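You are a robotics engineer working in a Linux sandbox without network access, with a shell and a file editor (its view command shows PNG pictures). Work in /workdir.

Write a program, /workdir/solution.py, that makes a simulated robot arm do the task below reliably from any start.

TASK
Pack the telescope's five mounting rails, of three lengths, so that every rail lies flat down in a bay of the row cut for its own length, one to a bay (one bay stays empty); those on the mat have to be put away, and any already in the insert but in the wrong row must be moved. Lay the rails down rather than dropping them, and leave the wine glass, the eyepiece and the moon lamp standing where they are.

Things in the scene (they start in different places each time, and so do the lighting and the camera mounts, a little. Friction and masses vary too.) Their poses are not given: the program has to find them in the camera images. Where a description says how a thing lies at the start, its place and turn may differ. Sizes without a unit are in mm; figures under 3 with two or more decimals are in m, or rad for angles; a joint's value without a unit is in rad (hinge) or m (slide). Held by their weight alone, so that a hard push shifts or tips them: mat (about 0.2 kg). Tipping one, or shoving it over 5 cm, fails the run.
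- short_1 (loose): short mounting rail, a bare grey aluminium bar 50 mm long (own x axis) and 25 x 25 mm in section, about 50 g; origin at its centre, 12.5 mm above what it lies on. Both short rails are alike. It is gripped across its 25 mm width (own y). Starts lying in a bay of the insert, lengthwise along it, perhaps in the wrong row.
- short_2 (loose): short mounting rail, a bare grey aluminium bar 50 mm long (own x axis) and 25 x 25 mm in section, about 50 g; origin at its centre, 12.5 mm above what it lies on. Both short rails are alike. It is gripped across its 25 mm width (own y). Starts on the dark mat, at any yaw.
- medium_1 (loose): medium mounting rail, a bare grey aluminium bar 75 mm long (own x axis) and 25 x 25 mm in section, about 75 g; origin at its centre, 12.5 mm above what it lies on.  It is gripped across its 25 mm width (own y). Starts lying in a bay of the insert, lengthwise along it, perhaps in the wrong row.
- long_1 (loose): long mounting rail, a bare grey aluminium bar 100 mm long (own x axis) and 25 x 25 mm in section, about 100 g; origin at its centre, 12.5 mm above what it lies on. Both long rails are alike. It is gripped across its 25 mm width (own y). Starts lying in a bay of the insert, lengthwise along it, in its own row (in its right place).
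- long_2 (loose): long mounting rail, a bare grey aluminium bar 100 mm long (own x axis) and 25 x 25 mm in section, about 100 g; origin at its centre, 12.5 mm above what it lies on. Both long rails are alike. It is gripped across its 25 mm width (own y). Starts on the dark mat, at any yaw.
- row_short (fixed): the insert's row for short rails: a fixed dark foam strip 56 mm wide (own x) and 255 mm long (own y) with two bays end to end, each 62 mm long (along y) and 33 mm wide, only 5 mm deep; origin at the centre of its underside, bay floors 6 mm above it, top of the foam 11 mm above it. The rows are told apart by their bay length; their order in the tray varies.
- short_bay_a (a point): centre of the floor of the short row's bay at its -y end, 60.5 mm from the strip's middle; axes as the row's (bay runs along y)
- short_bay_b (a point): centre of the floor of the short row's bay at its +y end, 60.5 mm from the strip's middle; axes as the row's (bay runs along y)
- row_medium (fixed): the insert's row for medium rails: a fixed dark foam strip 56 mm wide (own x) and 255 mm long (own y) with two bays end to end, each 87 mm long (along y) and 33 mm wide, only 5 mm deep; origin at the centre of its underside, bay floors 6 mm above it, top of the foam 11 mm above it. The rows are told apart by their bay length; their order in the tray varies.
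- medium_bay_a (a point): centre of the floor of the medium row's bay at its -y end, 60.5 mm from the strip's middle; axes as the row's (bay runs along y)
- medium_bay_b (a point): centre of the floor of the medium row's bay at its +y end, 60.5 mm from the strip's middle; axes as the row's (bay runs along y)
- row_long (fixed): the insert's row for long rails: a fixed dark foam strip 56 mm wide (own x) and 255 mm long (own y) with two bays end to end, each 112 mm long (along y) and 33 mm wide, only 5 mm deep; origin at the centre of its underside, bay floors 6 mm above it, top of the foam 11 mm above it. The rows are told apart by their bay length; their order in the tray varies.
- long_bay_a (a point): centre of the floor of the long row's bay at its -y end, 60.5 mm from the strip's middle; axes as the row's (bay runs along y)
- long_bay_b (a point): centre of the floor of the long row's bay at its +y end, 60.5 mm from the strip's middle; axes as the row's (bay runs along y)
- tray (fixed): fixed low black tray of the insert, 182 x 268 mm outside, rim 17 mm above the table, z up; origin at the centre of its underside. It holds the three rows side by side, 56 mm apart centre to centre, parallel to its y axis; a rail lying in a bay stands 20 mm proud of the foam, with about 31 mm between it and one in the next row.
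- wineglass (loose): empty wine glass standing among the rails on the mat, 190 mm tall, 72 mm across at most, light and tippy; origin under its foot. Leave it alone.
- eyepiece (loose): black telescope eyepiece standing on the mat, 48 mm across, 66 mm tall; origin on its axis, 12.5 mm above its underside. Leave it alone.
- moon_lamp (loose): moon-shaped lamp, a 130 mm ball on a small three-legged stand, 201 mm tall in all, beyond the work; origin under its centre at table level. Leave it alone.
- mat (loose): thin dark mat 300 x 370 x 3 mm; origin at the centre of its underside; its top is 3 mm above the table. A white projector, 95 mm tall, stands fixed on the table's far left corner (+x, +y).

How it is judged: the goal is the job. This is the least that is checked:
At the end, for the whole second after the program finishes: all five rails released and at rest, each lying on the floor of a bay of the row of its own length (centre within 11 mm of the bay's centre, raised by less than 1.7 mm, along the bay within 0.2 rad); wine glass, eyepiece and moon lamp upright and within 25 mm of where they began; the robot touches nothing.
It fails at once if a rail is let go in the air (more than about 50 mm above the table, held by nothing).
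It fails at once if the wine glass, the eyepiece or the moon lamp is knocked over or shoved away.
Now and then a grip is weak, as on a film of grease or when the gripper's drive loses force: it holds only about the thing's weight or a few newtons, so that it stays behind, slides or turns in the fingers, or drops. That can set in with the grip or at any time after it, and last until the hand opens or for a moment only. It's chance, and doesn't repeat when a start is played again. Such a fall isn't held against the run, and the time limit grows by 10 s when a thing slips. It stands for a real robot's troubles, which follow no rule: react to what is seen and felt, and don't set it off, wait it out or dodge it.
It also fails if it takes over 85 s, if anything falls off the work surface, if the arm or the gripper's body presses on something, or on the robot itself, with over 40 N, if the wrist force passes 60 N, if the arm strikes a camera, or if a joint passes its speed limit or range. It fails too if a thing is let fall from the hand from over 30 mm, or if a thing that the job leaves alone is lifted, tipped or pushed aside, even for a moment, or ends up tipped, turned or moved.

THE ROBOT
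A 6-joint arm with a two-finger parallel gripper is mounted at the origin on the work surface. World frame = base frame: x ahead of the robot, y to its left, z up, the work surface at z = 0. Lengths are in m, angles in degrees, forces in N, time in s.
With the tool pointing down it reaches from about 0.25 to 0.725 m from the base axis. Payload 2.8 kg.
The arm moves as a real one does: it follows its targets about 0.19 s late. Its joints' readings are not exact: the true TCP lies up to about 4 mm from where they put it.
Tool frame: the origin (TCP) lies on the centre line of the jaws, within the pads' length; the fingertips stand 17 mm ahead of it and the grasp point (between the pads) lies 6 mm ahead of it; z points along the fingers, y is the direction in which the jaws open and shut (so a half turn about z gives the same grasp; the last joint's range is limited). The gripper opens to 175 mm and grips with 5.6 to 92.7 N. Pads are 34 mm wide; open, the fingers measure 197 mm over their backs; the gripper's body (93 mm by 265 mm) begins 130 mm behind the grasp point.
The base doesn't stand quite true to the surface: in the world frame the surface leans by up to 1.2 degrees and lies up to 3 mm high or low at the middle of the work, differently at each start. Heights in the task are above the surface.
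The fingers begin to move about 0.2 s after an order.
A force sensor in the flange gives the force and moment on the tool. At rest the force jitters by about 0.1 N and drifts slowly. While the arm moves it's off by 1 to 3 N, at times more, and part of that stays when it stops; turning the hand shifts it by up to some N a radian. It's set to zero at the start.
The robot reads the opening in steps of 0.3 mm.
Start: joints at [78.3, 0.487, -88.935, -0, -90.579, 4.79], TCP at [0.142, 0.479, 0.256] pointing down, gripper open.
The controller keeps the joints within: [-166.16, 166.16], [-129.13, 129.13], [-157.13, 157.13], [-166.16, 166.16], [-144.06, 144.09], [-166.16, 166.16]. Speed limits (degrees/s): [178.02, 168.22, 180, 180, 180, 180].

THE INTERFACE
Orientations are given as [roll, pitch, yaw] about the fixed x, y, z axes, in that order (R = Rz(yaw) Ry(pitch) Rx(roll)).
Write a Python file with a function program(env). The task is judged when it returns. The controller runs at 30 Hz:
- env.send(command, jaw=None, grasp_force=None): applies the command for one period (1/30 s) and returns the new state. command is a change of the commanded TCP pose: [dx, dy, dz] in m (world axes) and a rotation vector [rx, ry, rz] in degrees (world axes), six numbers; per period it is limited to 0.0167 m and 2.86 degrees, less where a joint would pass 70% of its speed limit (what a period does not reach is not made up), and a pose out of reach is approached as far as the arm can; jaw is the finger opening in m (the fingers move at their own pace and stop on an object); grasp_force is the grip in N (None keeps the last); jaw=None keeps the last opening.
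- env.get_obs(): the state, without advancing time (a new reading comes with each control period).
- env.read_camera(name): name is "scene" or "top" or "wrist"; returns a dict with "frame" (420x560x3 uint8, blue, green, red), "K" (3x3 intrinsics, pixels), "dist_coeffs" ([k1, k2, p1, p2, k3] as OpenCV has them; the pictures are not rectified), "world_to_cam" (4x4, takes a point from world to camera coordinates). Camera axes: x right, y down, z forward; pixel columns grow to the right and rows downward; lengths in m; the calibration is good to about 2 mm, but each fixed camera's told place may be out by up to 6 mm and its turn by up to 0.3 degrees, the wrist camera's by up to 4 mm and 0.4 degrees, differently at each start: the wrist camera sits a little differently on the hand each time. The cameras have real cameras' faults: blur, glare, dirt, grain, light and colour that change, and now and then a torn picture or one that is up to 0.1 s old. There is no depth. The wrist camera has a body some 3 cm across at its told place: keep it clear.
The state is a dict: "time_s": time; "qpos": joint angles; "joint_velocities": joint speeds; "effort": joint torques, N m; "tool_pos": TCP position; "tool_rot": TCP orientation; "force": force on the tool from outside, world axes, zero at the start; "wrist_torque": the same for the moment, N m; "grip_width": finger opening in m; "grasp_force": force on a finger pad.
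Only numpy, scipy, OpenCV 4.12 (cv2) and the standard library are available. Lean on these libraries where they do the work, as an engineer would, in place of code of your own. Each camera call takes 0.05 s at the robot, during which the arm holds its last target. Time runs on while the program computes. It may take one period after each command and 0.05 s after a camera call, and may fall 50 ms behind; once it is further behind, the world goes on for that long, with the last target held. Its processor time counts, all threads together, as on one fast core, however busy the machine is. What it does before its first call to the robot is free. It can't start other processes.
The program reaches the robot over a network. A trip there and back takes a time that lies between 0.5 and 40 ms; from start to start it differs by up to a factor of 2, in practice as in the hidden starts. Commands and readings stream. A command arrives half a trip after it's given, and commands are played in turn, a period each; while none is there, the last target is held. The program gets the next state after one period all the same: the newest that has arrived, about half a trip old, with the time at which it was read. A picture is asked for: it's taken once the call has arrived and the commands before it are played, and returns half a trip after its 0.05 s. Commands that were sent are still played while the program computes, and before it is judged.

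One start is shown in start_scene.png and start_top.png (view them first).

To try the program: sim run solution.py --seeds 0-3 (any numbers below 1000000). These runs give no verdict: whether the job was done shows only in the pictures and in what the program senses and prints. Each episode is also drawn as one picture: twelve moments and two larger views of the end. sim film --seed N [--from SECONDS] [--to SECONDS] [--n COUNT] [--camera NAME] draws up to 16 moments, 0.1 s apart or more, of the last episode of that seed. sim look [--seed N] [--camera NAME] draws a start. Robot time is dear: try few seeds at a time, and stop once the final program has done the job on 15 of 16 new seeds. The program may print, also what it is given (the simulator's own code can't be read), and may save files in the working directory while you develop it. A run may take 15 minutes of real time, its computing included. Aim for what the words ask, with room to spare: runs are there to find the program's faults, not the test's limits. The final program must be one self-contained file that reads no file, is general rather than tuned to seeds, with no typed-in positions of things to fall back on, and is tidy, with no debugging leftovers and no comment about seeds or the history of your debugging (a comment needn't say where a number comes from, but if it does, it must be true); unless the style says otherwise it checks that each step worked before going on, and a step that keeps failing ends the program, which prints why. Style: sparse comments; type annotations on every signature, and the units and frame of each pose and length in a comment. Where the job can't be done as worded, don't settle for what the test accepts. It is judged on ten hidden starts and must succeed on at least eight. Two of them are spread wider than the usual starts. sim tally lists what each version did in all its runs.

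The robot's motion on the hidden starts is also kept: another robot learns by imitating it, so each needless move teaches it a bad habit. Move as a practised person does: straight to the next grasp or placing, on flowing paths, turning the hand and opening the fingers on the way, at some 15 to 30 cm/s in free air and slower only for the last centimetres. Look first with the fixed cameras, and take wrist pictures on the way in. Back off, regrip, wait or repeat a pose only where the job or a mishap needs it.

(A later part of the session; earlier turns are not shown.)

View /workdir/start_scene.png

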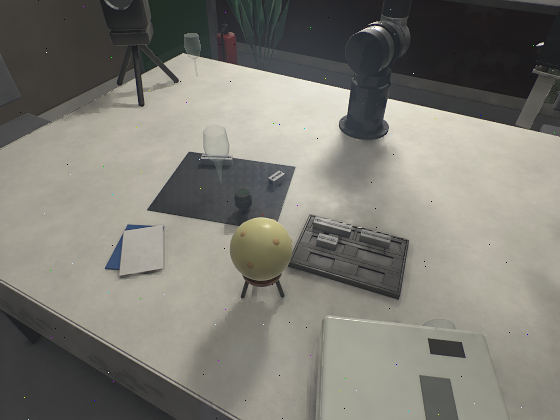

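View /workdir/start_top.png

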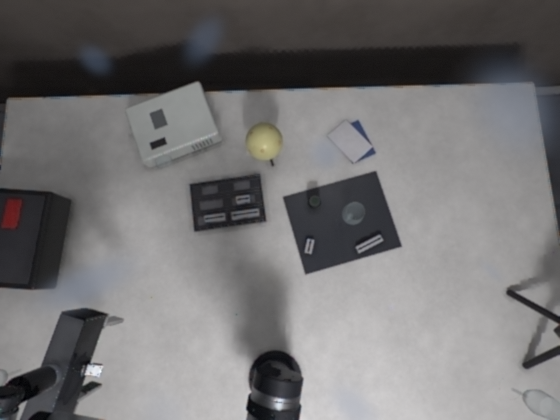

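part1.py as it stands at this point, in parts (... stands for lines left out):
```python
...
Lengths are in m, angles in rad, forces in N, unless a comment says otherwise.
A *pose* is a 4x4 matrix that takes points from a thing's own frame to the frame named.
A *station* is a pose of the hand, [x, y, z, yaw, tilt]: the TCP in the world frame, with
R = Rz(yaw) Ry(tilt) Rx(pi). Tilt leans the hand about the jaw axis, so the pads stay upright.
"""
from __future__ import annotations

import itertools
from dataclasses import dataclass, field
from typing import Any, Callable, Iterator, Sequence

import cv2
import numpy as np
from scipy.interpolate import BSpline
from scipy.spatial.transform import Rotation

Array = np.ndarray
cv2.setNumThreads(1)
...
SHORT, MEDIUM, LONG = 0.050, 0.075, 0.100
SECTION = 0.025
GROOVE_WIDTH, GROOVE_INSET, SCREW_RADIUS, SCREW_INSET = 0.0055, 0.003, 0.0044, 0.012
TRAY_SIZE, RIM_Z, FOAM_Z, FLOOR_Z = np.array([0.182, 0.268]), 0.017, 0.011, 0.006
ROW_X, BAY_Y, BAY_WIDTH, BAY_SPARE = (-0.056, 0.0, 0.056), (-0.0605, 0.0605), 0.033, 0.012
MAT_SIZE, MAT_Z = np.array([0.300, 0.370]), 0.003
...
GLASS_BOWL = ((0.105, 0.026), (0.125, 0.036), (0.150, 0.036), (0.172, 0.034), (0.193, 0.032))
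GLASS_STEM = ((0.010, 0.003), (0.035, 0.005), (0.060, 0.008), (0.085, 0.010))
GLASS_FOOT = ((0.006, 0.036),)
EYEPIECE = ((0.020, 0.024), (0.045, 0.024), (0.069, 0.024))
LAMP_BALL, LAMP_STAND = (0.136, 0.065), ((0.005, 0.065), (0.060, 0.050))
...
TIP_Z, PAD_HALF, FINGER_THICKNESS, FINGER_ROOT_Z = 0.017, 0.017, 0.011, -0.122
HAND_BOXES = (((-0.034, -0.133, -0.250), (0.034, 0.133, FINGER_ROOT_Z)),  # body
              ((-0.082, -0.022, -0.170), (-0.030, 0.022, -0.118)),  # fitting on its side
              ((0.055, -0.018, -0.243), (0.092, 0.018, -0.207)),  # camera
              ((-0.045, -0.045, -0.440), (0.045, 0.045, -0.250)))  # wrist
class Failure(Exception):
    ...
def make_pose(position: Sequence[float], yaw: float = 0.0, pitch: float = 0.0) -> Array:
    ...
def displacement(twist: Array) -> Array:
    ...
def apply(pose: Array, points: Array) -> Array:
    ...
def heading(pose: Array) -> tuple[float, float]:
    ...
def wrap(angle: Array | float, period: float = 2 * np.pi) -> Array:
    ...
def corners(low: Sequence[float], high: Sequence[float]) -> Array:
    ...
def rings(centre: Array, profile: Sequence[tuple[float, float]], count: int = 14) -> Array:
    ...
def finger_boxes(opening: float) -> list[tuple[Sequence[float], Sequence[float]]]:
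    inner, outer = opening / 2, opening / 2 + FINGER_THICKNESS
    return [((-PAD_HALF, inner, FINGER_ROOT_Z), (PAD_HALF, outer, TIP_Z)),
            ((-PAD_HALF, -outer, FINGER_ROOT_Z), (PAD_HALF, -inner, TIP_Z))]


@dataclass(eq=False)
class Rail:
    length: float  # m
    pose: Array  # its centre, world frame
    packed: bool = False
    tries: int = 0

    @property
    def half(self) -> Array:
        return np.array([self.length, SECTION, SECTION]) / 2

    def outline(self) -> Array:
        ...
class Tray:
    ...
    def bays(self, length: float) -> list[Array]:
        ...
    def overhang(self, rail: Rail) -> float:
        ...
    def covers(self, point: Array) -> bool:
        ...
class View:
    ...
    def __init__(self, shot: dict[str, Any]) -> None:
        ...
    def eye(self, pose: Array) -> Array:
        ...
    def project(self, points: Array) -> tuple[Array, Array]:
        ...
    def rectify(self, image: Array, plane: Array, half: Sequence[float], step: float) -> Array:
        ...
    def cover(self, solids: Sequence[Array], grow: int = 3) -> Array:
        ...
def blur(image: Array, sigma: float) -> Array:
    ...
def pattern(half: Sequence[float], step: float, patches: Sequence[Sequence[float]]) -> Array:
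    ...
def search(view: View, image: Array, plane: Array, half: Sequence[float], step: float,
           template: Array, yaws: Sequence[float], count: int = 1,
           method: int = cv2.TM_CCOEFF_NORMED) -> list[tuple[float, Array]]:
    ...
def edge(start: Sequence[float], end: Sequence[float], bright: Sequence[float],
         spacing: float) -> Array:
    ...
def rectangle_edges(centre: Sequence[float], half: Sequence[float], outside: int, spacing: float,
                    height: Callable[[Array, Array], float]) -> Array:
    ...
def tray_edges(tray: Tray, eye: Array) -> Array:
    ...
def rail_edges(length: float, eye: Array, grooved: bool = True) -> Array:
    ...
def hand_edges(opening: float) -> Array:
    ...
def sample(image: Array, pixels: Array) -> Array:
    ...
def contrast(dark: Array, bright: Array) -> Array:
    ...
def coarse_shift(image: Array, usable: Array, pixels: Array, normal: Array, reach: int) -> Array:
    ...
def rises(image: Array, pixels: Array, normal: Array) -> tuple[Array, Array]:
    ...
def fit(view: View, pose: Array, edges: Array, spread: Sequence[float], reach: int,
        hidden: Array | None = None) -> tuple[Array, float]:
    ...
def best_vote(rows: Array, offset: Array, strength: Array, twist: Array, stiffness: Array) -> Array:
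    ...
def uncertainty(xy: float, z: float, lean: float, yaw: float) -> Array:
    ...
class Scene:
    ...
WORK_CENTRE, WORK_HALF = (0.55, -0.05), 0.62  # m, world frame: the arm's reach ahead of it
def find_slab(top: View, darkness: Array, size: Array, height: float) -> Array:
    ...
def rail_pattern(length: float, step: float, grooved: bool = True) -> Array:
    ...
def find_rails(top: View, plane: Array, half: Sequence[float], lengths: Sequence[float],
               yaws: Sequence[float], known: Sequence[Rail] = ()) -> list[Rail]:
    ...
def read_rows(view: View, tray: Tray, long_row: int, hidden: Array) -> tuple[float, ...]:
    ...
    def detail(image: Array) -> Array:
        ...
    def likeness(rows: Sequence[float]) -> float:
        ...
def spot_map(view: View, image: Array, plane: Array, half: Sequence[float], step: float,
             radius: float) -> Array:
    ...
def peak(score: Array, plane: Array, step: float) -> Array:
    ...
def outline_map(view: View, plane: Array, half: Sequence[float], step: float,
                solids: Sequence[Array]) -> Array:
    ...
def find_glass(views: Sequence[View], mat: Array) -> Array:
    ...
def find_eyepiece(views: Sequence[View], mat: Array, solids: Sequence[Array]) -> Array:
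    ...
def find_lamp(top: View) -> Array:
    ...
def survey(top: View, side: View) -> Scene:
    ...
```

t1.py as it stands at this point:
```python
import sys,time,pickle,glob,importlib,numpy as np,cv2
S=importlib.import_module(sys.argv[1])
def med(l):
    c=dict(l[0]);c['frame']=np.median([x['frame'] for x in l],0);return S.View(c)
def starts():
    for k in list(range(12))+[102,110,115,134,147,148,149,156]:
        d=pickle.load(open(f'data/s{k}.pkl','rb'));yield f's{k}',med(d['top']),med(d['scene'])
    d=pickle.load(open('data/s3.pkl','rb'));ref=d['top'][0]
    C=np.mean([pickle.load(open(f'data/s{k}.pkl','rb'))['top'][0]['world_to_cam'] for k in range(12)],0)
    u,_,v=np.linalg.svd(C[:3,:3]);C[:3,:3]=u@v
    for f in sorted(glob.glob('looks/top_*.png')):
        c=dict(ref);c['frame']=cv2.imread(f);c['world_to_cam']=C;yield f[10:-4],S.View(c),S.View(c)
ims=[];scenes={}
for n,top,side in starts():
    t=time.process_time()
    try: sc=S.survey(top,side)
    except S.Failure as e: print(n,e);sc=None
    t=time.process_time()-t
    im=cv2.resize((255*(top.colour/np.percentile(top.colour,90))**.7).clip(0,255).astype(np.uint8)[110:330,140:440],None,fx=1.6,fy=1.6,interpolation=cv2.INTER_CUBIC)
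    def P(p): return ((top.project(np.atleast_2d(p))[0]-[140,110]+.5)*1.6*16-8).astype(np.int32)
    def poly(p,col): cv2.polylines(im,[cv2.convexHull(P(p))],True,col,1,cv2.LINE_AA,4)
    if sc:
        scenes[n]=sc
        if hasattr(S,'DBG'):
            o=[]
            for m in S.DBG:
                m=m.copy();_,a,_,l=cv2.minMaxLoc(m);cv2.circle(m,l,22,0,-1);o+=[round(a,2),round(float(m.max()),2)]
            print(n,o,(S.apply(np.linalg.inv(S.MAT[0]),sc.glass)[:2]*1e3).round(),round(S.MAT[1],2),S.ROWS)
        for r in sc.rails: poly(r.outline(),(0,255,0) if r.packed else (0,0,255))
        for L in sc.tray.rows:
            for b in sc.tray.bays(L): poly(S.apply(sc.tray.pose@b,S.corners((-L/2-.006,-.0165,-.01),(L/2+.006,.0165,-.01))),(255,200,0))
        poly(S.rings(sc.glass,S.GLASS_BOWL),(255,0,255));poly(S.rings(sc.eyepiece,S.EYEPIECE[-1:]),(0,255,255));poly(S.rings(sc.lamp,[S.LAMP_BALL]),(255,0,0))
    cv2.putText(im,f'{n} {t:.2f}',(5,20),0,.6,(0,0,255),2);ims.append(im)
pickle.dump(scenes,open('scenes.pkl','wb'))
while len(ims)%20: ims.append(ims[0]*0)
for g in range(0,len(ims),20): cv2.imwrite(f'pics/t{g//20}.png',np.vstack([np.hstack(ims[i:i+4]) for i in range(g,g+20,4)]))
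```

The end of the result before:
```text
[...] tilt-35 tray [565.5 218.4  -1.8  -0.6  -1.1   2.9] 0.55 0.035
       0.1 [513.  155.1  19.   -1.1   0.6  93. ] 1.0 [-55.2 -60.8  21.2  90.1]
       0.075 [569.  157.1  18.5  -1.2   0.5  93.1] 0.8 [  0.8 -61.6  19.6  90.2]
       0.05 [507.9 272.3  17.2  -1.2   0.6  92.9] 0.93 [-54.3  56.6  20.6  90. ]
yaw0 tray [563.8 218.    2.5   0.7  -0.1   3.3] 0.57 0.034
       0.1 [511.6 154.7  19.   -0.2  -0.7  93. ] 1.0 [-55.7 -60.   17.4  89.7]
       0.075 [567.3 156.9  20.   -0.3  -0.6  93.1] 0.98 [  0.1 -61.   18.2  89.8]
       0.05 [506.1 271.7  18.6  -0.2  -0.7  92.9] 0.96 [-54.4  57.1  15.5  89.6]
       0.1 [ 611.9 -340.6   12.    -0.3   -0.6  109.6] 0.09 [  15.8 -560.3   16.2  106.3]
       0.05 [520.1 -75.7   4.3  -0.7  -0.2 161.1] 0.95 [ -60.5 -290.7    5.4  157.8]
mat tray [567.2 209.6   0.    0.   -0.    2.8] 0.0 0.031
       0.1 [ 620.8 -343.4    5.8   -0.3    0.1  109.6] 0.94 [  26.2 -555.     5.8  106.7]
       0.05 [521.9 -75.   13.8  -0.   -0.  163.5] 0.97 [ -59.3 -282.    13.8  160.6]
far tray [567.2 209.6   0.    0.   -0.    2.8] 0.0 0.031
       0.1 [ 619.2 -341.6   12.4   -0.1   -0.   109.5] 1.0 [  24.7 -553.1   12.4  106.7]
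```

```bash
cd /workdir; cat > part2.py <<'E'


# ---------------------------------------------------------------- planning

# The arm's links (m), fitted to its joint and TCP readings, and its joint ranges less a margin.
SHOULDER_Z, SHOULDER_Y, UPPER_ARM, FOREARM, WRIST_Y, WRIST_TO_TCP = (
    0.2890, 0.0087, 0.3514, 0.4952, -0.0504, 0.3898)
JOINT_LOW = np.radians([-155, -120, -145, -155, -130, -156])
JOINT_HIGH = np.radians([155, 120, -22, 155, -22, 156])  # also keeps elbow and wrist bent

TURN_LENGTH = 0.22  # m of travel that take as long as 1 rad of turning
STATION_SCALE = np.array([1, 1, 1, TURN_LENGTH, TURN_LENGTH])
ROOM_WANTED, ROOM_NEEDED, ROOM_TO_RAILS = 0.030, 0.008, 0.001  # m between the hand and things
PICK_OPENING, RELEASE_OPENING = 0.040, 0.032  # m
TILTS = np.radians([0, -12, -22, -30, -38, -45, 12, 22, 30, 38])


def hand_rotations(stations: Array) -> Array:
    return Rotation.from_euler("ZYX", np.c_[stations[:, 3:], np.full(len(stations), np.pi)]).as_matrix()


def station_of(hand: Array) -> Array:
    """The station nearest to a world pose of the hand, with the last joint nearest its middle."""
    yaw, tilt = heading(hand)
    bearing = np.arctan2(hand[1, 3], hand[0, 3])
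    return np.array([*hand[:3, 3], bearing + wrap(yaw - bearing), tilt])


def above(station: Array, height: float) -> Array:
    """The station height m higher, drawn back the way the hand leans."""
    back = 0.6 * min(height, 0.09) * np.tan(station[4])
    return station + (back * np.cos(station[3]), back * np.sin(station[3]), height, 0, 0)


def joint_angles(stations: Array) -> tuple[Array, Array]:
    """Joint angles at stations, and whether the arm can take them up."""
    flange = hand_rotations(stations) * (-1, -1, 1)
    wrist, sideways = stations[:, :3] - WRIST_TO_TCP * flange[:, :, 2], np.zeros(3)
    for _ in range(5):  # the wrist's offset turns with joint 4
        x, y, z = (wrist - WRIST_Y * sideways - (0, 0, SHOULDER_Z)).T
        out = np.sqrt(np.maximum(x * x + y * y - SHOULDER_Y ** 2, 1e-6))
        base = np.arctan2(y, x) - np.arctan2(SHOULDER_Y, out)
        elbow = np.arccos(np.clip((out ** 2 + z ** 2 - UPPER_ARM ** 2 - FOREARM ** 2)
                                  / (2 * UPPER_ARM * FOREARM), -1, 1))
        shoulder = np.arctan2(out, z) - np.arctan2(FOREARM * np.sin(elbow),
                                                   UPPER_ARM + FOREARM * np.cos(elbow))
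        forearm = Rotation.from_euler("ZY", np.c_[base, shoulder + elbow])
        roll, bend, turn = (forearm.inv() * Rotation.from_matrix(flange)).as_euler("ZYZ").T
        sideways = forearm.apply(np.c_[-np.sin(roll), np.cos(roll), 0 * roll])
    angles = np.c_[base, shoulder, -elbow, roll, -bend, turn]
    return angles, ((angles > JOINT_LOW) & (angles < JOINT_HIGH)).all(1)


def gaps(stations: Array, boxes: Sequence[Any], balls: Array, frame: Array = np.eye(4)) -> Array:
    """Least distance (m) at each station from boxes (frame, a tool-frame pose) to balls.

    Balls are rows of [x, y, z, radius], world frame.
    """
    rotations = hand_rotations(stations)
    local = np.float32(((balls[:, :3] - stations[:, None, :3]) @ rotations - frame[:3, 3]) @ frame[:3, :3])
    local, least = local.transpose(2, 0, 1).copy(), np.inf
    for low, high in np.float32(boxes)[..., None, None]:
        out = np.maximum(low - local, local - high)
        distance = np.sqrt((np.maximum(out, 0) ** 2).sum(0)) + np.minimum(out.max(0), 0)
        least = np.minimum(least, (distance - balls[:, 3]).min(1))
    return least


class Obstacles:
    """What the hand has to keep clear of while it works on a rail."""

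    def __init__(self, scene: Scene, rail: Rail | None) -> None:
        points = np.vstack([rings(scene.glass, GLASS_BOWL + GLASS_FOOT), rings(scene.glass, GLASS_STEM, 3),
                            rings(scene.eyepiece, EYEPIECE, 10), rings(scene.lamp, LAMP_STAND, 10)])
        self.delicate = np.vstack([np.c_[points, np.zeros(len(points))],
                                   [*(scene.lamp + (0, 0, LAMP_BALL[0])), LAMP_BALL[1]]])
        self.tippy = np.array([scene.glass, scene.eyepiece])
        points = np.vstack([apply(other.pose, np.linspace(end, end * (-1, 1, 1), 9))
                            for other in scene.rails if other is not rail
                            for end in corners(-other.half, other.half)[:4]])
        self.rails = np.c_[points, np.zeros(len(points))]
        self.rail = rail

    def room(self, stations: Array, opening: float, grip: Array | None = None) -> Array:
        """Room (m) to the delicate things at each station; negative where a rail is in the way.

        grip is the held rail's pose in the tool frame.
        """
        fingers = finger_boxes(opening)
        room = gaps(stations, [*HAND_BOXES, *fingers], self.delicate)
        to_rails = gaps(stations, fingers, self.rails)
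        if grip is not None:
            box = [(-self.rail.half, self.rail.half)]
            room = np.minimum(room, gaps(stations, box, self.delicate, grip))
            to_rails = np.minimum(to_rails, gaps(stations, box, self.rails, grip))
        return np.where(to_rails < ROOM_TO_RAILS, np.minimum(room, to_rails - ROOM_TO_RAILS), room)

    def cost(self, stations: Array, opening: float, grip: Array | None = None) -> Array:
        """Price (in m of travel) of coming down on each station; infinite if it cannot be done."""
        column = np.array([above(station, h) for station in stations for h in (0, 0.02, 0.07)])
        room = self.room(column, opening, grip).reshape(len(stations), -1).min(1)
        reached = joint_angles(column)[1].reshape(len(stations), -1).all(1)
        return np.where(reached & (room > ROOM_NEEDED), 20 * np.maximum(ROOM_WANTED - room, 0), np.inf)


@dataclass
class Job:
    rail: Rail
    grip: Array  # the rail's pose in the tool frame
    bay: Array  # where the rail is to lie, tray frame

    def pick(self) -> Array:
        return station_of(self.rail.pose @ np.linalg.inv(self.grip))

    def place(self, tray: Tray) -> Array:
        return station_of(tray.pose @ self.bay @ np.linalg.inv(self.grip))


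HALF_TURN = make_pose((0, 0, 0), np.pi)


def make_grip(tilt: float, slide: float, lift: float) -> Array:
    """Rail pose (tool frame) if held slide m from its middle, fingertips lift m above its base."""
    height = lift - SECTION / 2 + TIP_Z * np.cos(tilt) + PAD_HALF * abs(np.sin(tilt))
    return np.linalg.inv(make_pose((slide, 0, height), 0, tilt) @ np.diag([1, -1, -1, 1]))


def travel_cost(start: Array, end: Array) -> Array:
    return np.linalg.norm((end - start) * STATION_SCALE, axis=-1)


def best_job(scene: Scene, rail: Rail, start: Array) -> tuple[float, Job | None]:
    """The cheapest grip and bay for a rail. The hand leans only to keep clear of something."""
    obstacles, best = Obstacles(scene, rail), (np.inf, None)
    lift = 0.0135 if scene.tray.covers(rail.pose[:3, 3]) else 0.011  # m; the tray's rim is higher
    bays = [bay @ turn for bay in scene.tray.bays(rail.length) for turn in (np.eye(4), HALF_TURN)]
    reach = rail.length / 2 - 0.015
    holds = sorted(((0.3 if tilt < 0 else 0.6) * abs(tilt) + 10 * abs(slide), tilt, slide)
                   for tilt in TILTS for slide in reach * np.array([0, -0.5, 0.5, -1, 1]))
    for awkward, tilt, slide in holds:
        grips = [make_grip(tilt, slide, lift) @ turn for turn in (np.eye(4), HALF_TURN)]
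        picks = np.array([Job(rail, grip, bays[0]).pick() for grip in grips])
        places = np.array([Job(rail, grips[0], bay).place(scene.tray) for bay in bays])
        costs = awkward + travel_cost(start, picks)[:, None] + travel_cost(picks[:, None], places)
        if costs.min() < best[0]:
            costs += obstacles.cost(picks, PICK_OPENING)[:, None]
        if costs.min() < best[0]:
            costs += obstacles.cost(places, RELEASE_OPENING, grips[0])
        if costs.min() < best[0]:
            turned, bay = np.unravel_index(costs.argmin(), costs.shape)
            best = costs.min(), Job(rail, grips[turned], bays[bay ^ turned])
    return best


def plan_route(start: Array, goal: Array, obstacles: Obstacles, opening: float,
               grip: Array | None = None) -> Array:
    """The shortest clear arch between two stations, as stations close together."""
    across = np.array([start[1] - goal[1], goal[0] - start[0], 0, 0, 0])
    across /= np.linalg.norm(across) + 0.02
    routes = []
    for height, swerve, turn in itertools.product((0.085, 0.13, 0.18, 0.25), (0, 0.06, -0.06, 0.13, -0.13, 0.22, -0.22),
                                                  (0.5, 0.0, 1.0)):
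        cruise = min(start[2], goal[2]) + height
        up, down = (above(end, max(cruise - end[2], 0)) for end in (start, goal))
        via = (up + down) / 2 + swerve * across
        via[3:] = start[3:] + turn * (goal - start)[3:]
        low = [end + (0, 0, min(rise, top[2] - end[2]), 0, 0)
               for end, top, rise in ((start, up, 0.010), (goal, down, 0.035))]
        route = ARCH @ np.array([start, low[0], up, via, down, low[1], goal])
        cost = travel_cost(route[:-1], route[1:]).sum() + 0.05 * abs(turn - 0.5)
        if grip is not None:  # a rail that slips must not fall on these
            near = np.linalg.norm(route[:, None, :2] - obstacles.tippy[:, :2], axis=2).min(0)
            cost += 3 * np.maximum(0.11 - near, 0).sum()
        routes.append((cost, route))

    ends = obstacles.room(np.array([start, above(start, 0.03), goal, above(goal, 0.03)]), opening, grip)
    wanted, best = min(ROOM_WANTED, ends.min()) - 0.003, (-np.inf, None)
    for _, route in sorted(routes, key=lambda entry: entry[0]):
        room = obstacles.room(route[::4], opening, grip).min()
        if room > best[0]:
            angles, reached = joint_angles(route[::4])
            if reached[1:].all() and np.abs(np.diff(angles, axis=0)).max() < 1:
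                best = room, route
        if best[0] >= wanted:
            break
    if best[0] < min(ROOM_NEEDED, wanted):
        raise Failure("no clear way for the hand")
    return best[1]


ARCH = BSpline.design_matrix(np.linspace(0, 1, 201), np.r_[0, 0, np.linspace(0, 1, 6), 1, 1], 2).toarray()


# ---------------------------------------------------------------- moving

PERIOD = 1 / 30  # s
SPEED, ACCELERATION, JOINT_SPEED = 0.28, 1.0, np.radians(105)  # m/s, m/s2, rad/s
CREEP = 0.02  # m/s, on arrival


def schedule(route: Array, creep: float) -> tuple[Array, Array]:
    """A station for each period along a route, and the m left to go; the last creep m are slow."""
    along = np.r_[0, np.cumsum(travel_cost(route[:-1], route[1:]))]
    s, step = np.linspace(0, along[-1] + 1e-6, int(along[-1] / 0.002) + 3, retstep=True)
    path = np.array([np.interp(s, along, axis) for axis in route.T]).T
    curvature = np.linalg.norm(np.gradient(np.gradient(path[:, :3], step, axis=0), step, axis=0), axis=1)
    joint_rate = np.abs(np.gradient(np.unwrap(joint_angles(path)[0], axis=0), step, axis=0)).max(1)
    speed = np.min([np.full(len(s), SPEED), np.sqrt(1.5 * ACCELERATION / (curvature + 1e-6)),
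                    JOINT_SPEED / (joint_rate + 1e-6),
                    CREEP + 2.0 * np.maximum(s[-1] - s - creep, 0)], axis=0)
    speed[0], ramp = 0.01, 2 * ACCELERATION * s
    squared = np.minimum.accumulate(speed ** 2 - ramp) + ramp
    speed = np.sqrt(np.minimum.accumulate((squared + ramp)[::-1])[::-1] - ramp)
    times = np.r_[0, np.cumsum(2 * step / (speed[1:] + speed[:-1]))]
    done = np.interp(np.arange(PERIOD, times[-1] + PERIOD, PERIOD), times, s)
    return np.array([np.interp(done, s, axis) for axis in path.T]).T, s[-1] - done


class Arm:
    """Sends stations to the robot and keeps its latest readings."""

    def __init__(self, env: Any) -> None:
        self.env, self.state = env, env.get_obs()
        self.forces = deque([self.state["force"]], maxlen=12)
        self.target = station_of(self.pose)
        self.opening, self.squeeze = self.width, GRIP_FORCE

    @property
    def pose(self) -> Array:
        """The hand's pose as read, world frame."""
        pose = make_pose(self.state["tool_pos"])
        pose[:3, :3] = Rotation.from_euler("xyz", self.state["tool_rot"], degrees=True).as_matrix()
        return pose

    @property
    def width(self) -> float:
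        return float(self.state["grip_width"])

    def push(self) -> Array:
        """The force (world axes) that has newly come on the hand."""
        return self.forces[-1] - np.median(self.forces, axis=0)

    def step(self, station: Array | None = None) -> None:
        """One period towards a station, or holding still."""
        change = np.zeros(5) if station is None else station - self.target
        change /= max(1.0, np.linalg.norm(change[:3]) / 0.016, np.linalg.norm(change[3:]) / 0.049)
        before, after = hand_rotations(np.array([self.target, self.target + change]))
        turn = Rotation.from_matrix(after @ before.T).as_rotvec(degrees=True)
        self.state = self.env.send([*change[:3], *turn], jaw=self.opening, grasp_force=self.squeeze)
        self.target = self.target + change
        self.forces.append(self.state["force"])

    def wait(self, done: Callable[[], bool], limit: float) -> bool:
        """Hold still until done, for at most limit s."""
        for _ in range(int(limit / PERIOD)):
            if done():
                return True
            self.step()
        return done()

    def halt(self) -> None:
        """Stop where the hand is, not where its target had run ahead to."""
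        self.step(np.r_[self.state["tool_pos"], self.target[3:]])

    def settle(self) -> None:
        self.wait(lambda: np.linalg.norm(self.state["tool_pos"] - self.target[:3]) < 0.002, 0.6)


# ---------------------------------------------------------------- the job

GRIP_FORCE, LAYING_FORCE = 25.0, 12.0  # N on each pad
TOUCH, BUMP = 4.0, 12.0  # N: contact while creeping, and at speed
LOOKS = (0.100, 0.068, 0.042)  # m before the goal at which wrist pictures are taken
OVERSHOOT = 0.009  # m: the floor of a bay is felt for from this far above to this far below
MAX_TRIES = 4


class Outcome(Enum):
    ARRIVED = "arrived"
    TOUCHED = "met resistance"
    DROPPED = "lost the rail"
    UNSEEN = "could not see the goal"


def freshest(poses: Sequence[Array]) -> Array:
    """The last of the world poses measured on the way down, unless its picture was stale.

    In a stale picture the camera was still higher, so the thing seems too low.
    """
    heights = sorted(pose[2, 3] for pose in poses)
    return [pose for pose in poses if pose[2, 3] > heights[len(poses) // 2] - 0.003][-1]


class Packer:
    def __init__(self, env: Any) -> None:
        self.env, self.arm = env, Arm(env)
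        self.scene = survey(self.steady_view("top", 3), self.steady_view("scene", 3))
        self.calibrate()
        self.unchecked: Rail | None = None
        self.rows_checked = False

    def steady_view(self, camera: str, count: int) -> View:
        shots = [self.env.read_camera(camera) for _ in range(count)]
        return View({**shots[0], "frame": np.median([shot["frame"] for shot in shots], axis=0)})

    def calibrate(self) -> None:
        """Find how the wrist camera really sits, from where it sees the open fingers."""
        for _ in range(MAX_TRIES):
            view = self.steady_view("wrist", 1)
            told = view.to_camera @ self.arm.pose
            edges = hand_edges(self.arm.width) @ told[:3, :3].T
            edges[:, 0] += told[:3, 3]
            found, support = fit(view, np.linalg.inv(view.to_camera), edges,
                                 uncertainty(0.003, 0.003, 0.2, 0.2), 10)
            if support > 0.5:
                self.correction = view.to_camera @ found  # told camera frame to true one
                self.mount = self.correction @ told  # the tool's pose, camera frame
                return
        raise Failure("the wrist camera does not see the fingers")

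    def wrist_view(self) -> tuple[View, Array, list[Array]]:
        """A wrist picture, the hand's world pose in it, and the solids of the hand that are in it."""
        view = View(self.env.read_camera("wrist"))
        view.to_camera = self.correction @ view.to_camera
        hand, inner = np.linalg.inv(view.to_camera) @ self.mount, self.arm.width / 2
        boxes = finger_boxes(self.arm.width) + [((-0.02, -0.08, -0.150), (0.032, 0.08, -0.145))]
        boxes += [((-0.03, side * inner, -0.140), (0.028, side * (inner + 0.05), FINGER_ROOT_Z))
                  for side in (1, -1)]
        return view, hand, [apply(hand, corners(*box)) for box in boxes]

    def see_rail(self, view: View, rail: Rail, solids: Sequence[Array], reach: int = 16) -> Array | None:
        """A lying rail's world pose, if it is near where it is expected."""
        edges = rail_edges(rail.length, view.eye(rail.pose), rail.grooved)
        pose, support = fit(view, rail.pose, edges, uncertainty(0.01, 0.004, 0.3, 4), reach,
                            view.cover(solids))
        return pose if support > 0.6 else None

    def see_tray(self, view: View, solids: Sequence[Array]) -> Array | None:
        """The tray's world pose, if enough of it is in view."""
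        tray = self.scene.tray
        level = make_pose(tray.pose[:3, 3], heading(tray.pose)[0])
        hidden = view.cover([*solids, *(rail.outline() for rail in self.scene.rails)], 4)
        pose, support = fit(view, level, tray_edges(tray, view.eye(level)),
                            uncertainty(0.01, 0.005, 0.2, 1), 16, hidden)
        return pose if support > 0.3 else None

    def move_tray(self, pose: Array) -> None:
        """Take a new measure of the tray; what was found relative to it moves with it."""
        scene = self.scene
        shift = pose[:3, 3] - scene.tray.pose[:3, 3]
        scene.tray.pose = pose
        for rail in scene.rails:
            rail.pose = make_pose(shift) @ rail.pose
        scene.glass, scene.eyepiece, scene.lamp = (
            place + shift for place in (scene.glass, scene.eyepiece, scene.lamp))

    def travel(self, goal: Array, rail: Rail | None = None, grip: Array | None = None,
               look: Callable[[], Array | None] | None = None) -> Outcome:
        """Go to a station on one arch, carrying rail if grip is given.

        look takes a picture and gives the goal as it is seen from nearby.
        """
        arm, extra = self.arm, 0.0 if grip is None else OVERSHOOT
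        opening = PICK_OPENING if grip is None else SECTION
        route = plan_route(arm.target, goal, Obstacles(self.scene, rail), opening, grip)
        stations, remaining = schedule(np.vstack([route, goal - (0, 0, extra, 0, 0)]), 2 * extra)
        marks, aim, shift = list(LOOKS) if look else [], None, np.zeros(5)
        for station, left in zip(stations, remaining - extra):
            if aim is not None:
                shift += 0.25 * (aim - shift)
            arm.step(station + shift)
            risen = arm.state["tool_pos"][2] - route[0, 2]
            if grip is not None and arm.width < 0.8 * SECTION:
                return Outcome.DROPPED
            if np.linalg.norm(arm.push()) > BUMP or (left < 0.02 and look and arm.push()[2] > TOUCH):
                arm.halt()
                return Outcome.TOUCHED
            if grip is None and (risen > 0.008 or arm.opening > PICK_OPENING):
                arm.opening = PICK_OPENING
            if self.unchecked and risen > 0.02:
                self.check_placed()
            if marks and left < marks[0]:
                marks.pop(0)
                for _ in range(1 if marks or aim is not None else MAX_TRIES):
                    if (seen := look()) is not None:
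                        aim = np.r_[(seen - goal)[:3], wrap((seen - goal)[3:])]
                        break
                if not marks and aim is None:
                    return Outcome.UNSEEN
        return Outcome.ARRIVED

    def pick(self, job: Job) -> bool:
        arm, rail, sightings = self.arm, job.rail, []

        def look() -> Array | None:
            view, _, solids = self.wrist_view()
            if self.scene.tray.covers(rail.pose[:3, 3]) and not sightings:
                if (tray := self.see_tray(view, solids)) is not None:
                    self.move_tray(tray)
            if (pose := self.see_rail(view, rail, solids)) is None:
                return None
            sightings.append(pose)
            rail.pose = freshest(sightings)
            return job.pick()

        outcome = self.travel(job.pick(), rail, look=look)
        if outcome is Outcome.UNSEEN or abs(arm.pose[2, 3] - job.pick()[2]) > 0.009:
            print(f"reaching for the {rail}: {outcome.value}")
            return False
        arm.opening, arm.squeeze = 0.0, GRIP_FORCE
        arm.wait(lambda: arm.width < 0.8 * SECTION or arm.state["grasp_force"] > 0.6 * GRIP_FORCE, 1.2)
        if abs(arm.width - SECTION) > 0.003:
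            print(f"the fingers closed to {arm.width * 1000:.0f} mm on the {rail}")
            self.release()
            return False
        held = np.linalg.inv(arm.pose) @ rail.pose
        job.grip[[0, 2], 3] = held[[0, 2], 3]
        return True

    def place(self, job: Job) -> bool:
        arm, rail, tray = self.arm, job.rail, self.scene.tray
        sightings = []

        def look() -> Array | None:
            view, hand, solids = self.wrist_view()
            rail.pose = hand @ job.grip
            self.see_grip(view, hand, solids, job)
            if (pose := self.see_tray(view, solids)) is None:
                return None
            sightings.append(pose)
            self.move_tray(freshest(sightings))
            arm.squeeze = LAYING_FORCE
            return job.place(tray)

        for _ in range(MAX_TRIES):
            sightings.clear()
            outcome = self.travel(job.place(tray), rail, job.grip, look)
            if outcome is Outcome.ARRIVED and arm.wait(lambda: arm.push()[2] > TOUCH, 0.3):
                outcome = Outcome.TOUCHED
            rail.pose = arm.pose @ job.grip
            if outcome is Outcome.DROPPED or arm.width < 0.8 * SECTION:
                print(f"the {rail} slipped out of the fingers")
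                return False
            gap = arm.pose[2, 3] - job.place(tray)[2]
            DEBUG("touch", outcome, round(gap * 1e3, 1), (arm.pose[:2, 3] - job.place(tray)[:2]) * 1e3)
            if outcome is Outcome.TOUCHED and gap < 0.012:
                self.release()
                rail.pose, rail.packed, self.unchecked = tray.pose @ job.bay, True, rail
                return True
            print(f"laying the {rail}: {outcome.value}, {gap * 1000:.0f} mm above the bay's floor")
        raise Failure(f"the {rail} does not go down into its bay")

    def see_grip(self, view: View, hand: Array, solids: Sequence[Array], job: Job) -> None:
        pose = hand @ job.grip
        edges = rail_edges(job.rail.length, view.eye(pose), job.rail.grooved)
        spread = [0.008, 0.002, 0.004, *np.radians([0.2, 3, 0.5])]
        found, support = fit(view, pose, edges, spread, 10, view.cover(solids, 2))
        d = np.linalg.inv(pose) @ found
        DEBUG("grip", round(support, 2), d[:3, 3] * 1e3, np.degrees(heading(d)))

    def release(self) -> None:
        arm = self.arm
        arm.opening = max(RELEASE_OPENING, arm.width + 0.006)
        if not arm.wait(lambda: arm.width > arm.opening - 0.004, 1.5):
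            raise Failure("the fingers do not open")

    def check_placed(self) -> None:
        """See that the rail just let go lies inside its bay."""
        rail, self.unchecked = self.unchecked, None
        for _ in range(MAX_TRIES):
            view, _, solids = self.wrist_view()
            tray, pose = self.see_tray(view, solids), self.see_rail(view, rail, solids)
            if tray is not None and pose is not None:
                rail.pose = self.scene.tray.pose @ np.linalg.inv(tray) @ pose
                rail.packed = self.scene.tray.overhang(rail) < 0.0
                DEBUG("check", round(self.scene.tray.overhang(rail) * 1e3, 1), apply(np.linalg.inv(tray), pose[:3, 3]) * 1e3)
                break
        else:
            rail.packed = False
        if not rail.packed:
            print(f"the {rail} is not lying in its bay")

    def recover(self, rail: Rail) -> None:
        raise Failure("recovery is not written yet")

    def run(self) -> None:
        scene, arm = self.scene, self.arm
        while waiting := [rail for rail in scene.rails if not rail.packed]:
            waiting.sort(key=lambda rail: (not scene.tray.covers(rail.pose[:3, 3]),
                                           np.linalg.norm(rail.pose[:2, 3] - arm.target[:2])))
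            job = next(filter(None, (best_job(scene, rail, arm.target)[1] for rail in waiting)), None)
            if job is None:
                raise Failure(f"no safe grip and free bay for the {waiting[0]}")
            job.rail.tries += 1
            if job.rail.tries > MAX_TRIES:
                raise Failure(f"the {job.rail} is still not packed after {MAX_TRIES} tries")
            DEBUG("job", job.rail, job.pick() * [1e3, 1e3, 1e3, 57.3, 57.3], job.place(scene.tray) * [1e3, 1e3, 1e3, 57.3, 57.3])
            if not (self.pick(job) and self.place(job)):
                self.recover(job.rail)
            if all(rail.packed for rail in scene.rails):
                self.travel(above(arm.target, 0.09))
        arm.settle()


def program(env: Any) -> None:
    try:
        Packer(env).run()
        print("all five rails lie in bays of their own rows")
    except Failure as failure:
        print(f"stopped: {failure}")


def DEBUG(*a): pass
E
python3 - <<'E'
import re
s=open('/workdir/part1.py').read()
s=s.replace("import itertools\nfrom dataclasses import dataclass, field\nfrom typing import Any, Callable, Iterator, Sequence","import itertools\nfrom collections import deque\nfrom dataclasses import dataclass\nfrom enum import Enum\nfrom typing import Any, Callable, Sequence")
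s=s.replace("""    packed: bool = False
    tries: int = 0
""","""    packed: bool = False
    grooved: bool = True  # the face with the groove is up
    tries: int = 0

    def __str__(self) -> str:
        return f"{self.length * 1000:.0f} mm rail"
""")
s=re.sub(r"    global .*\n","",s)
open('/workdir/solution.py','w').write(s+open('/workdir/part2.py').read())
E
export OMP_NUM_THREADS=1 OPENBLAS_NUM_THREADS=1; python3 t1.py solution
cat > t4.py <<'E'
import pickle,time,numpy as np,solution as S
from scipy.spatial.transform import Rotation as Ro
log,_=pickle.load(open('ident.pkl','rb'))
e=[]
for l in log[::10]:
    o=l[0];r=Ro.from_euler('xyz',o['tool_rot'],degrees=True);T=S.make_pose(o['tool_pos']);T[:3,:3]=r.as_matrix()
    if abs(T[2,1])<.005: e.append(np.abs(np.degrees(S.joint_angles(S.station_of(T)[None])[0][0])-o['qpos']).max())
print('ik err',max(e))
for n,sc in pickle.load(open('scenes.pkl','rb')).items():
    if n in('102','147','156'): continue
    at=np.array([.142,.479,.256,np.radians(73.5),0]);out=[];T=0;cpu=0
    try:
      while w:=[r for r in sc.rails if not r.packed]:
        w.sort(key=lambda r:(not sc.tray.covers(r.pose[:3,3]),np.linalg.norm(r.pose[:2,3]-at[:2])))
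        t=time.process_time()
        j=next(filter(None,(S.best_job(sc,r,at)[1] for r in w)),None)
        if j is None: out.append('NOJOB '+str(w[0]));break
        ob=S.Obstacles(sc,j.rail);p,q=j.pick(),j.place(sc.tray)
        r1=S.plan_route(at,p,ob,.04);s1=S.schedule(r1,0)[0];cpu=max(cpu,time.process_time()-t);t=time.process_time()
        r2=S.plan_route(p,q,ob,.025,j.grip);s2=S.schedule(r2,0.018)[0];cpu=max(cpu,time.process_time()-t)
        T+=(len(s1)+len(s2))/30
        room=min(ob.room(s1,.04).min(),ob.room(s2,.025,j.grip).min())
        sl=np.linalg.inv(j.grip)[0,3]
        out.append(f"{j.rail.length*1e3:.0f}:t{np.degrees(p[4]):.0f} s{sl*1e3:.0f} y{np.degrees(p[3]-at[3]):.0f},{np.degrees(q[3]-p[3]):.0f} r{min(room*1e3,99):.0f} z{max(r2[:,2])*100:.0f}")
        j.rail.pose=sc.tray.pose@j.bay;j.rail.packed=True;at=q
    except S.Failure as f: out.append('FAIL '+str(f))
    print(n,f'{T:.0f}s cpu{cpu:.2f}',' | '.join(out))
E
python3 t4.py
```

```text
ik err 0.38584657388598487
s0 26s cpu0.05 50:t-0 s0 y-1,-0 r69 z12 | 75:t22 s0 y-0,-0 r37 z13 | 50:t-12 s5 y-79,79 r32 z12 | 100:t22 s0 y-46,46 r33 z12
s1 22s cpu0.02 50:t-0 s0 y31,1 r99 z12 | 100:t0 s0 y-70,70 r36 z12 | 50:t-0 s0 y-52,52 r30 z12
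s2 22s cpu0.08 50:t-0 s0 y19,0 r99 z12 | 50:t0 s-0 y-111,-69 r28 z12 | 100:t12 s-0 y16,-16 r27 z12
s3 12s cpu0.02 50:t-0 s0 y2,0 r68 z12 | 100:t-0 s0 y-8,8 r28 z12 | NOJOB 50 mm rail
s4 19s cpu0.07 50:t22 s0 y1,1 r30 z13 | 50:t-0 s0 y-0,0 r33 z12 | 100:t22 s35 y38,-38 r10 z12
s5 21s cpu0.06 50:t-0 s0 y12,-0 r91 z12 | 50:t-30 s10 y-87,87 r27 z12 | 100:t12 s-0 y-130,-50 r20 z12
s6 26s cpu0.03 50:t-0 s0 y9,-0 r99 z12 | 75:t-0 s0 y-0,0 r99 z12 | 100:t12 s0 y10,-10 r40 z12 | 50:t-0 s0 y0,-0 r34 z12
s7 12s cpu0.03 50:t-0 s0 y26,0 r99 z12 | 50:t12 s0 y-64,64 r29 z12 | NOJOB 100 mm rail
s8 20s cpu0.05 50:t-0 s0 y7,0 r99 z12 | 50:t12 s0 y28,-28 r22 z12 | 100:t-22 s-0 y23,-23 r28 z12
s9 28s cpu0.06 75:t-0 s0 y26,0 r99 z12 | 50:t-0 s0 y0,-0 r69 z12 | 100:t-30 s-0 y-110,-70 r39 z12 | 50:t-22 s-0 y116,64 r28 z12
s10 27s cpu0.09 75:t38 s-0 y4,-0 r35 z13 | 50:t-22 s-0 y-1,1 r36 z13 | 50:t-45 s0 y-7,7 r29 z17 | 100:t0 s0 y-79,79 r30 z12
s11 21s cpu0.05 50:t-0 s0 y1,0 r99 z12 | 100:t12 s0 y-68,68 r47 z12 | 50:t-45 s-0 y-75,75 r27 z12
s102 28s cpu0.06 75:t-0 s0 y10,-0 r99 z12 | 50:t-0 s0 y-1,1 r99 z12 | 100:t-38 s0 y-37,37 r13 z12 | 50:t-0 s0 y14,-14 r27 z21
s110 23s cpu0.14 50:t-0 s0 y17,0 r99 z12 | 100:t12 s0 y-55,55 r29 z12 | 50:t30 s-0 y-148,-32 r26 z17
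s115 26s cpu0.12 75:t0 s0 y27,0 r99 z12 | 50:t0 s0 y0,-0 r34 z12 | 100:t22 s0 y46,-46 r34 z12 | 50:t-30 s-0 y-70,70 r23 z29
s134 14s cpu0.03 50:t-0 s5 y25,1 r29 z12 | 100:t12 s0 y-101,101 r43 z12 | FAIL no clear way for the hand
s147 22s cpu0.06 50:t-0 s0 y17,1 r99 z12 | 50:t12 s5 y-1,1 r30 z12 | 100:t-12 s-0 y-57,57 r31 z28
s148 14s cpu0.03 50:t-0 s0 y22,-0 r99 z12 | 100:t12 s0 y-89,89 r32 z12 | NOJOB 50 mm rail
s149 24s cpu0.03 75:t-0 s0 y25,0 r99 z12 | 50:t-0 s0 y0,0 r99 z12 | 50:t-0 s0 y13,-13 r48 z12 | 100:t12 s0 y-55,55 r34 z12
s156 24s cpu0.15 50:t-0 s0 y2,-0 r99 z12 | 100:t0 s0 y21,-21 r37 z12 | 50:t12 s-0 y-106,-74 r20 z16
100 23s cpu0.09 50:t12 s0 y1,1 r28 z12 | 50:t30 s0 y45,-45 r27 z12 | 100:t12 s-0 y-129,129 r28 z28
101 26s cpu0.05 75:t-0 s0 y19,0 r99 z12 | 50:t-0 s0 y-1,1 r66 z12 | 100:t-0 s-18 y-87,-93 r30 z12 | 50:t12 s-0 y-15,15 r31 z12
103 22s cpu0.06 50:t-0 s0 y30,0 r99 z12 | 100:t-30 s-0 y-118,-62 r11 z12 | 50:t-0 s5 y77,-77 r29 z12
104 25s cpu0.04 75:t-0 s0 y4,0 r99 z12 | 50:t-0 s0 y0,-0 r99 z12 | 100:t12 s0 y-38,38 r26 z12 | 50:t12 s-0 y-78,78 r39 z12
105 23s cpu0.04 50:t-0 s0 y16,0 r99 z12 | 100:t22 s0 y-107,-73 r37 z12 | 50:t-30 s0 y-22,22 r34 z12
106 20s cpu0.06 50:t-0 s0 y17,-0 r99 z12 | 100:t0 s18 y-100,-80 r9 z12 | 50:t-38 s-0 y2,-2 r36 z12
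107 28s cpu0.11 75:t0 s0 y25,-0 r99 z12 | 50:t0 s0 y0,-0 r99 z12 | 100:t-0 s0 y-28,28 r30 z12 | 50:t-45 s-10 y-104,-76 r32 z29
108 27s cpu0.06 75:t-0 s0 y10,-0 r99 z12 | 50:t-0 s0 y0,0 r99 z12 | 50:t22 s0 y-46,46 r38 z12 | 100:t-45 s0 y16,-16 r22 z17
109 24s cpu0.10 50:t-0 s0 y9,1 r84 z12 | 50:t12 s-0 y-94,-86 r31 z12 | 100:t22 s-0 y-34,34 r25 z29
110 23s cpu0.15 50:t-0 s0 y17,-0 r99 z12 | 100:t12 s0 y-55,55 r31 z12 | 50:t30 s-0 y-148,-32 r23 z17
111 24s cpu0.05 75:t-0 s0 y23,0 r99 z12 | 50:t-0 s0 y1,-1 r37 z12 | 100:t-45 s0 y-76,76 r25 z12 | 50:t12 s0 y-60,60 r41 z12
112 21s cpu0.03 50:t-0 s0 y-0,0 r99 z12 | 50:t-0 s5 y-61,61 r31 z12 | 100:t-22 s0 y-88,88 r31 z12
113 27s cpu0.09 75:t0 s0 y21,-0 r99 z12 | 50:t0 s0 y0,-0 r32 z12 | 50:t12 s0 y-40,40 r33 z12 | 100:t12 s-0 y-152,-28 r27 z12
114 22s cpu0.07 50:t-0 s0 y23,0 r64 z12 | 100:t-0 s0 y-88,88 r28 z12 | 50:t30 s10 y33,-33 r15 z12
115 26s cpu0.12 75:t-0 s0 y29,0 r99 z12 | 50:t-0 s0 y0,0 r41 z12 | 100:t12 s0 y46,-46 r27 z12 | 50:t-30 s-0 y-69,69 r22 z29
116 24s cpu0.07 50:t-0 s0 y33,1 r99 z12 | 100:t-30 s35 y-110,-70 r20 z12 | 50:t-45 s5 y76,-76 r29 z22
117 29s cpu0.09 75:t-0 s0 y12,0 r99 z12 | 50:t-0 s0 y-0,0 r99 z12 | 100:t0 s0 y-83,83 r11 z12 | 50:t0 s-0 y-143,-37 r29 z12
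118 21s cpu0.06 50:t-0 s0 y9,-0 r56 z12 | 50:t12 s0 y-54,54 r18 z12 | 100:t-30 s18 y-99,-81 r18 z12
119 30s cpu0.08 50:t-0 s0 y5,0 r99 z12 | 75:t-0 s0 y-0,0 r99 z12 | 50:t-22 s-0 y-57,57 r36 z12 | 100:t-0 s0 y7,-7 r29 z28
120 23s cpu0.06 50:t-0 s0 y23,0 r99 z12 | 100:t-30 s-35 y-103,-77 r21 z12 | 50:t-12 s-0 y110,70 r38 z12
121 27s cpu0.06 75:t-0 s0 y20,0 r99 z12 | 50:t-0 s0 y1,-1 r99 z12 | 100:t-38 s0 y-72,72 r32 z12 | 50:t-0 s0 y-37,37 r38 z28
122 23s cpu0.07 50:t-0 s0 y8,0 r99 z12 | 100:t-12 s-35 y31,-31 r11 z12 | 50:t-0 s0 y-6,6 r37 z12
123 21s cpu0.06 50:t-0 s0 y6,0 r99 z12 | 50:t-0 s10 y13,-13 r23 z12 | 100:t-0 s0 y4,-4 r33 z28
124 21s cpu0.03 50:t-0 s0 y26,-0 r99 z12 | 50:t12 s0 y65,-65 r31 z12 | 100:t-0 s0 y-72,72 r29 z12
125 21s cpu0.04 50:t-0 s0 y6,1 r93 z12 | 50:t12 s5 y3,-3 r29 z12 | 100:t-30 s-0 y-83,83 r31 z12
126 25s cpu0.03 75:t0 s0 y34,-0 r99 z12 | 50:t0 s0 y-0,0 r99 z12 | 100:t12 s0 y-47,47 r36 z12 | 50:t-0 s0 y-59,59 r49 z12
127 25s cpu0.06 75:t-0 s0 y30,0 r99 z12 | 50:t-0 s0 y-1,1 r99 z12 | 50:t12 s0 y3,-3 r38 z12 | 100:t30 s0 y17,-17 r26 z12
128 26s cpu0.08 75:t-0 s0 y13,1 r99 z12 | 50:t-0 s0 y0,-0 r91 z12 | 100:t12 s0 y25,-25 r32 z12 | 50:t38 s-0 y26,-26 r23 z12
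129 28s cpu0.12 75:t-0 s0 y32,0 r99 z12 | 50:t12 s0 y-0,-0 r33 z12 | 100:t22 s0 y-34,34 r26 z12 | 50:t0 s-5 y-165,-15 r28 z12
130 22s cpu0.08 50:t0 s0 y13,0 r99 z12 | 100:t-22 s-0 y-108,-72 r38 z12 | 50:t30 s-0 y22,-22 r28 z17
131 26s cpu0.05 50:t-0 s0 y5,-1 r39 z12 | 75:t-0 s0 y0,0 r88 z12 | 100:t12 s0 y-27,27 r26 z12 | 50:t0 s0 y-53,53 r29 z12
132 26s cpu0.03 75:t-0 s0 y31,0 r99 z12 | 50:t-0 s0 y0,-0 r99 z12 | 100:t12 s0 y18,-18 r29 z12 | 50:t0 s0 y-91,-89 r32 z12
133 23s cpu0.07 50:t0 s0 y21,-1 r54 z12 | 50:t22 s0 y21,-21 r29 z12 | 100:t-0 s0 y18,-18 r28 z28
134 22s cpu0.05 50:t-0 s5 y26,1 r32 z12 | 100:t12 s0 y-101,101 r41 z12 | 50:t12 s0 y25,-25 r25 z12
135 22s cpu0.05 50:t-0 s0 y34,0 r99 z12 | 100:t22 s-0 y-120,-60 r40 z12 | 50:t-22 s10 y8,-8 r25 z12
136 29s cpu0.09 50:t-0 s0 y13,-0 r80 z12 | 75:t-0 s0 y0,0 r80 z12 | 100:t-38 s-18 y-9,9 r18 z17 | 50:t0 s-10 y36,-36 r12 z12
137 28s cpu0.08 75:t0 s0 y22,-0 r41 z12 | 50:t-45 s-10 y-1,1 r11 z13 | 50:t-38 s-10 y-101,-79 r11 z12 | 100:t12 s-0 y-30,30 r27 z12
138 28s cpu0.07 75:t-0 s0 y33,-0 r99 z12 | 50:t-0 s0 y0,0 r80 z12 | 50:t22 s-10 y-142,-38 r22 z12 | 100:t12 s-0 y8,-8 r32 z16
139 21s cpu0.07 50:t-0 s0 y1,-0 r99 z12 | 100:t38 s35 y-85,-95 r39 z12 | 50:t-22 s0 y-29,29 r34 z12
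140 30s cpu0.13 75:t30 s0 y7,-0 r36 z13 | 50:t-0 s0 y0,-0 r34 z12 | 50:t-0 s0 y-92,-88 r47 z12 | 100:t-30 s-0 y159,-159 r26 z29
141 25s cpu0.06 75:t-0 s0 y6,0 r99 z12 | 50:t-0 s0 y0,0 r99 z12 | 50:t-30 s0 y-99,-81 r33 z12 | 100:t30 s-0 y4,-4 r25 z12
142 26s cpu0.05 75:t-0 s0 y33,0 r99 z12 | 50:t-0 s0 y-0,0 r99 z12 | 100:t22 s0 y-94,-86 r30 z12 | 50:t12 s-0 y20,-20 r28 z12
143 30s cpu0.09 75:t-0 s0 y23,0 r99 z12 | 50:t-0 s0 y0,0 r99 z12 | 100:t38 s-0 y-78,78 r36 z12 | 50:t22 s-0 y-163,-17 r26 z12
144 22s cpu0.06 50:t-0 s0 y4,-0 r99 z12 | 50:t30 s0 y-5,5 r36 z12 | 100:t-38 s0 y10,-10 r21 z17
145 25s cpu0.04 75:t-0 s0 y5,0 r99 z12 | 50:t-0 s0 y-1,1 r48 z12 | 100:t-30 s0 y-104,-76 r41 z12 | 50:t-0 s-0 y53,-53 r57 z12
146 22s cpu0.06 50:t-0 s0 y11,0 r99 z12 | 100:t12 s0 y-52,52 r28 z12 | 50:t22 s5 y-126,-54 r22 z12
148 23s cpu0.07 50:t-0 s0 y24,0 r99 z12 | 100:t12 s0 y-90,-90 r27 z12 | 50:t-38 s10 y62,-62 r14 z22
149 24s cpu0.03 75:t-0 s0 y24,0 r99 z12 | 50:t-0 s0 y0,0 r99 z12 | 50:t-0 s0 y13,-13 r48 z12 | 100:t12 s0 y-55,55 r34 z12
150 28s cpu0.11 75:t-0 s0 y10,-0 r99 z12 | 50:t-0 s0 y-1,1 r79 z12 | 100:t38 s-0 y48,-48 r33 z12 | 50:t-30 s-0 y-47,47 r30 z17
151 26s cpu0.05 75:t-0 s0 y22,-0 r99 z12 | 50:t-0 s0 y0,-0 r31 z12 | 100:t-0 s0 y-10,10 r28 z12 | 50:t0 s-10 y-131,-49 r30 z12
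152 25s cpu0.04 75:t-0 s0 y20,0 r99 z12 | 50:t-0 s0 y-0,0 r49 z12 | 50:t12 s0 y-3,3 r39 z12 | 100:t-0 s0 y6,-6 r27 z12
153 24s cpu0.05 75:t0 s0 y28,-0 r99 z12 | 50:t0 s0 y0,0 r77 z12 | 100:t12 s0 y-49,49 r38 z12 | 50:t12 s5 y-108,-72 r28 z12
154 25s cpu0.03 50:t-0 s0 y5,1 r99 z12 | 75:t-0 s0 y0,0 r99 z12 | 50:t-0 s0 y17,-17 r42 z12 | 100:t0 s0 y-18,18 r45 z12
155 27s cpu0.06 50:t-0 s0 y21,0 r57 z12 | 75:t-0 s0 y0,-0 r57 z12 | 100:t22 s0 y-46,46 r26 z12 | 50:t12 s5 y-73,73 r28 z12
157 26s cpu0.05 50:t-22 s-0 y6,0 r28 z13 | 75:t12 s0 y-0,0 r40 z12 | 50:t12 s0 y47,-47 r39 z12 | 100:t-30 s-0 y-55,-125 r38 z12
158 21s cpu0.03 50:t-0 s0 y20,-0 r99 z12 | 100:t-22 s-0 y23,-23 r29 z12 | 50:t0 s0 y-56,56 r40 z12
159 26s cpu0.06 75:t0 s0 y10,0 r99 z12 | 50:t0 s0 y-0,0 r99 z12 | 100:t-45 s-18 y-89,89 r29 z12 | 50:t0 s5 y-57,57 r32 z12
```

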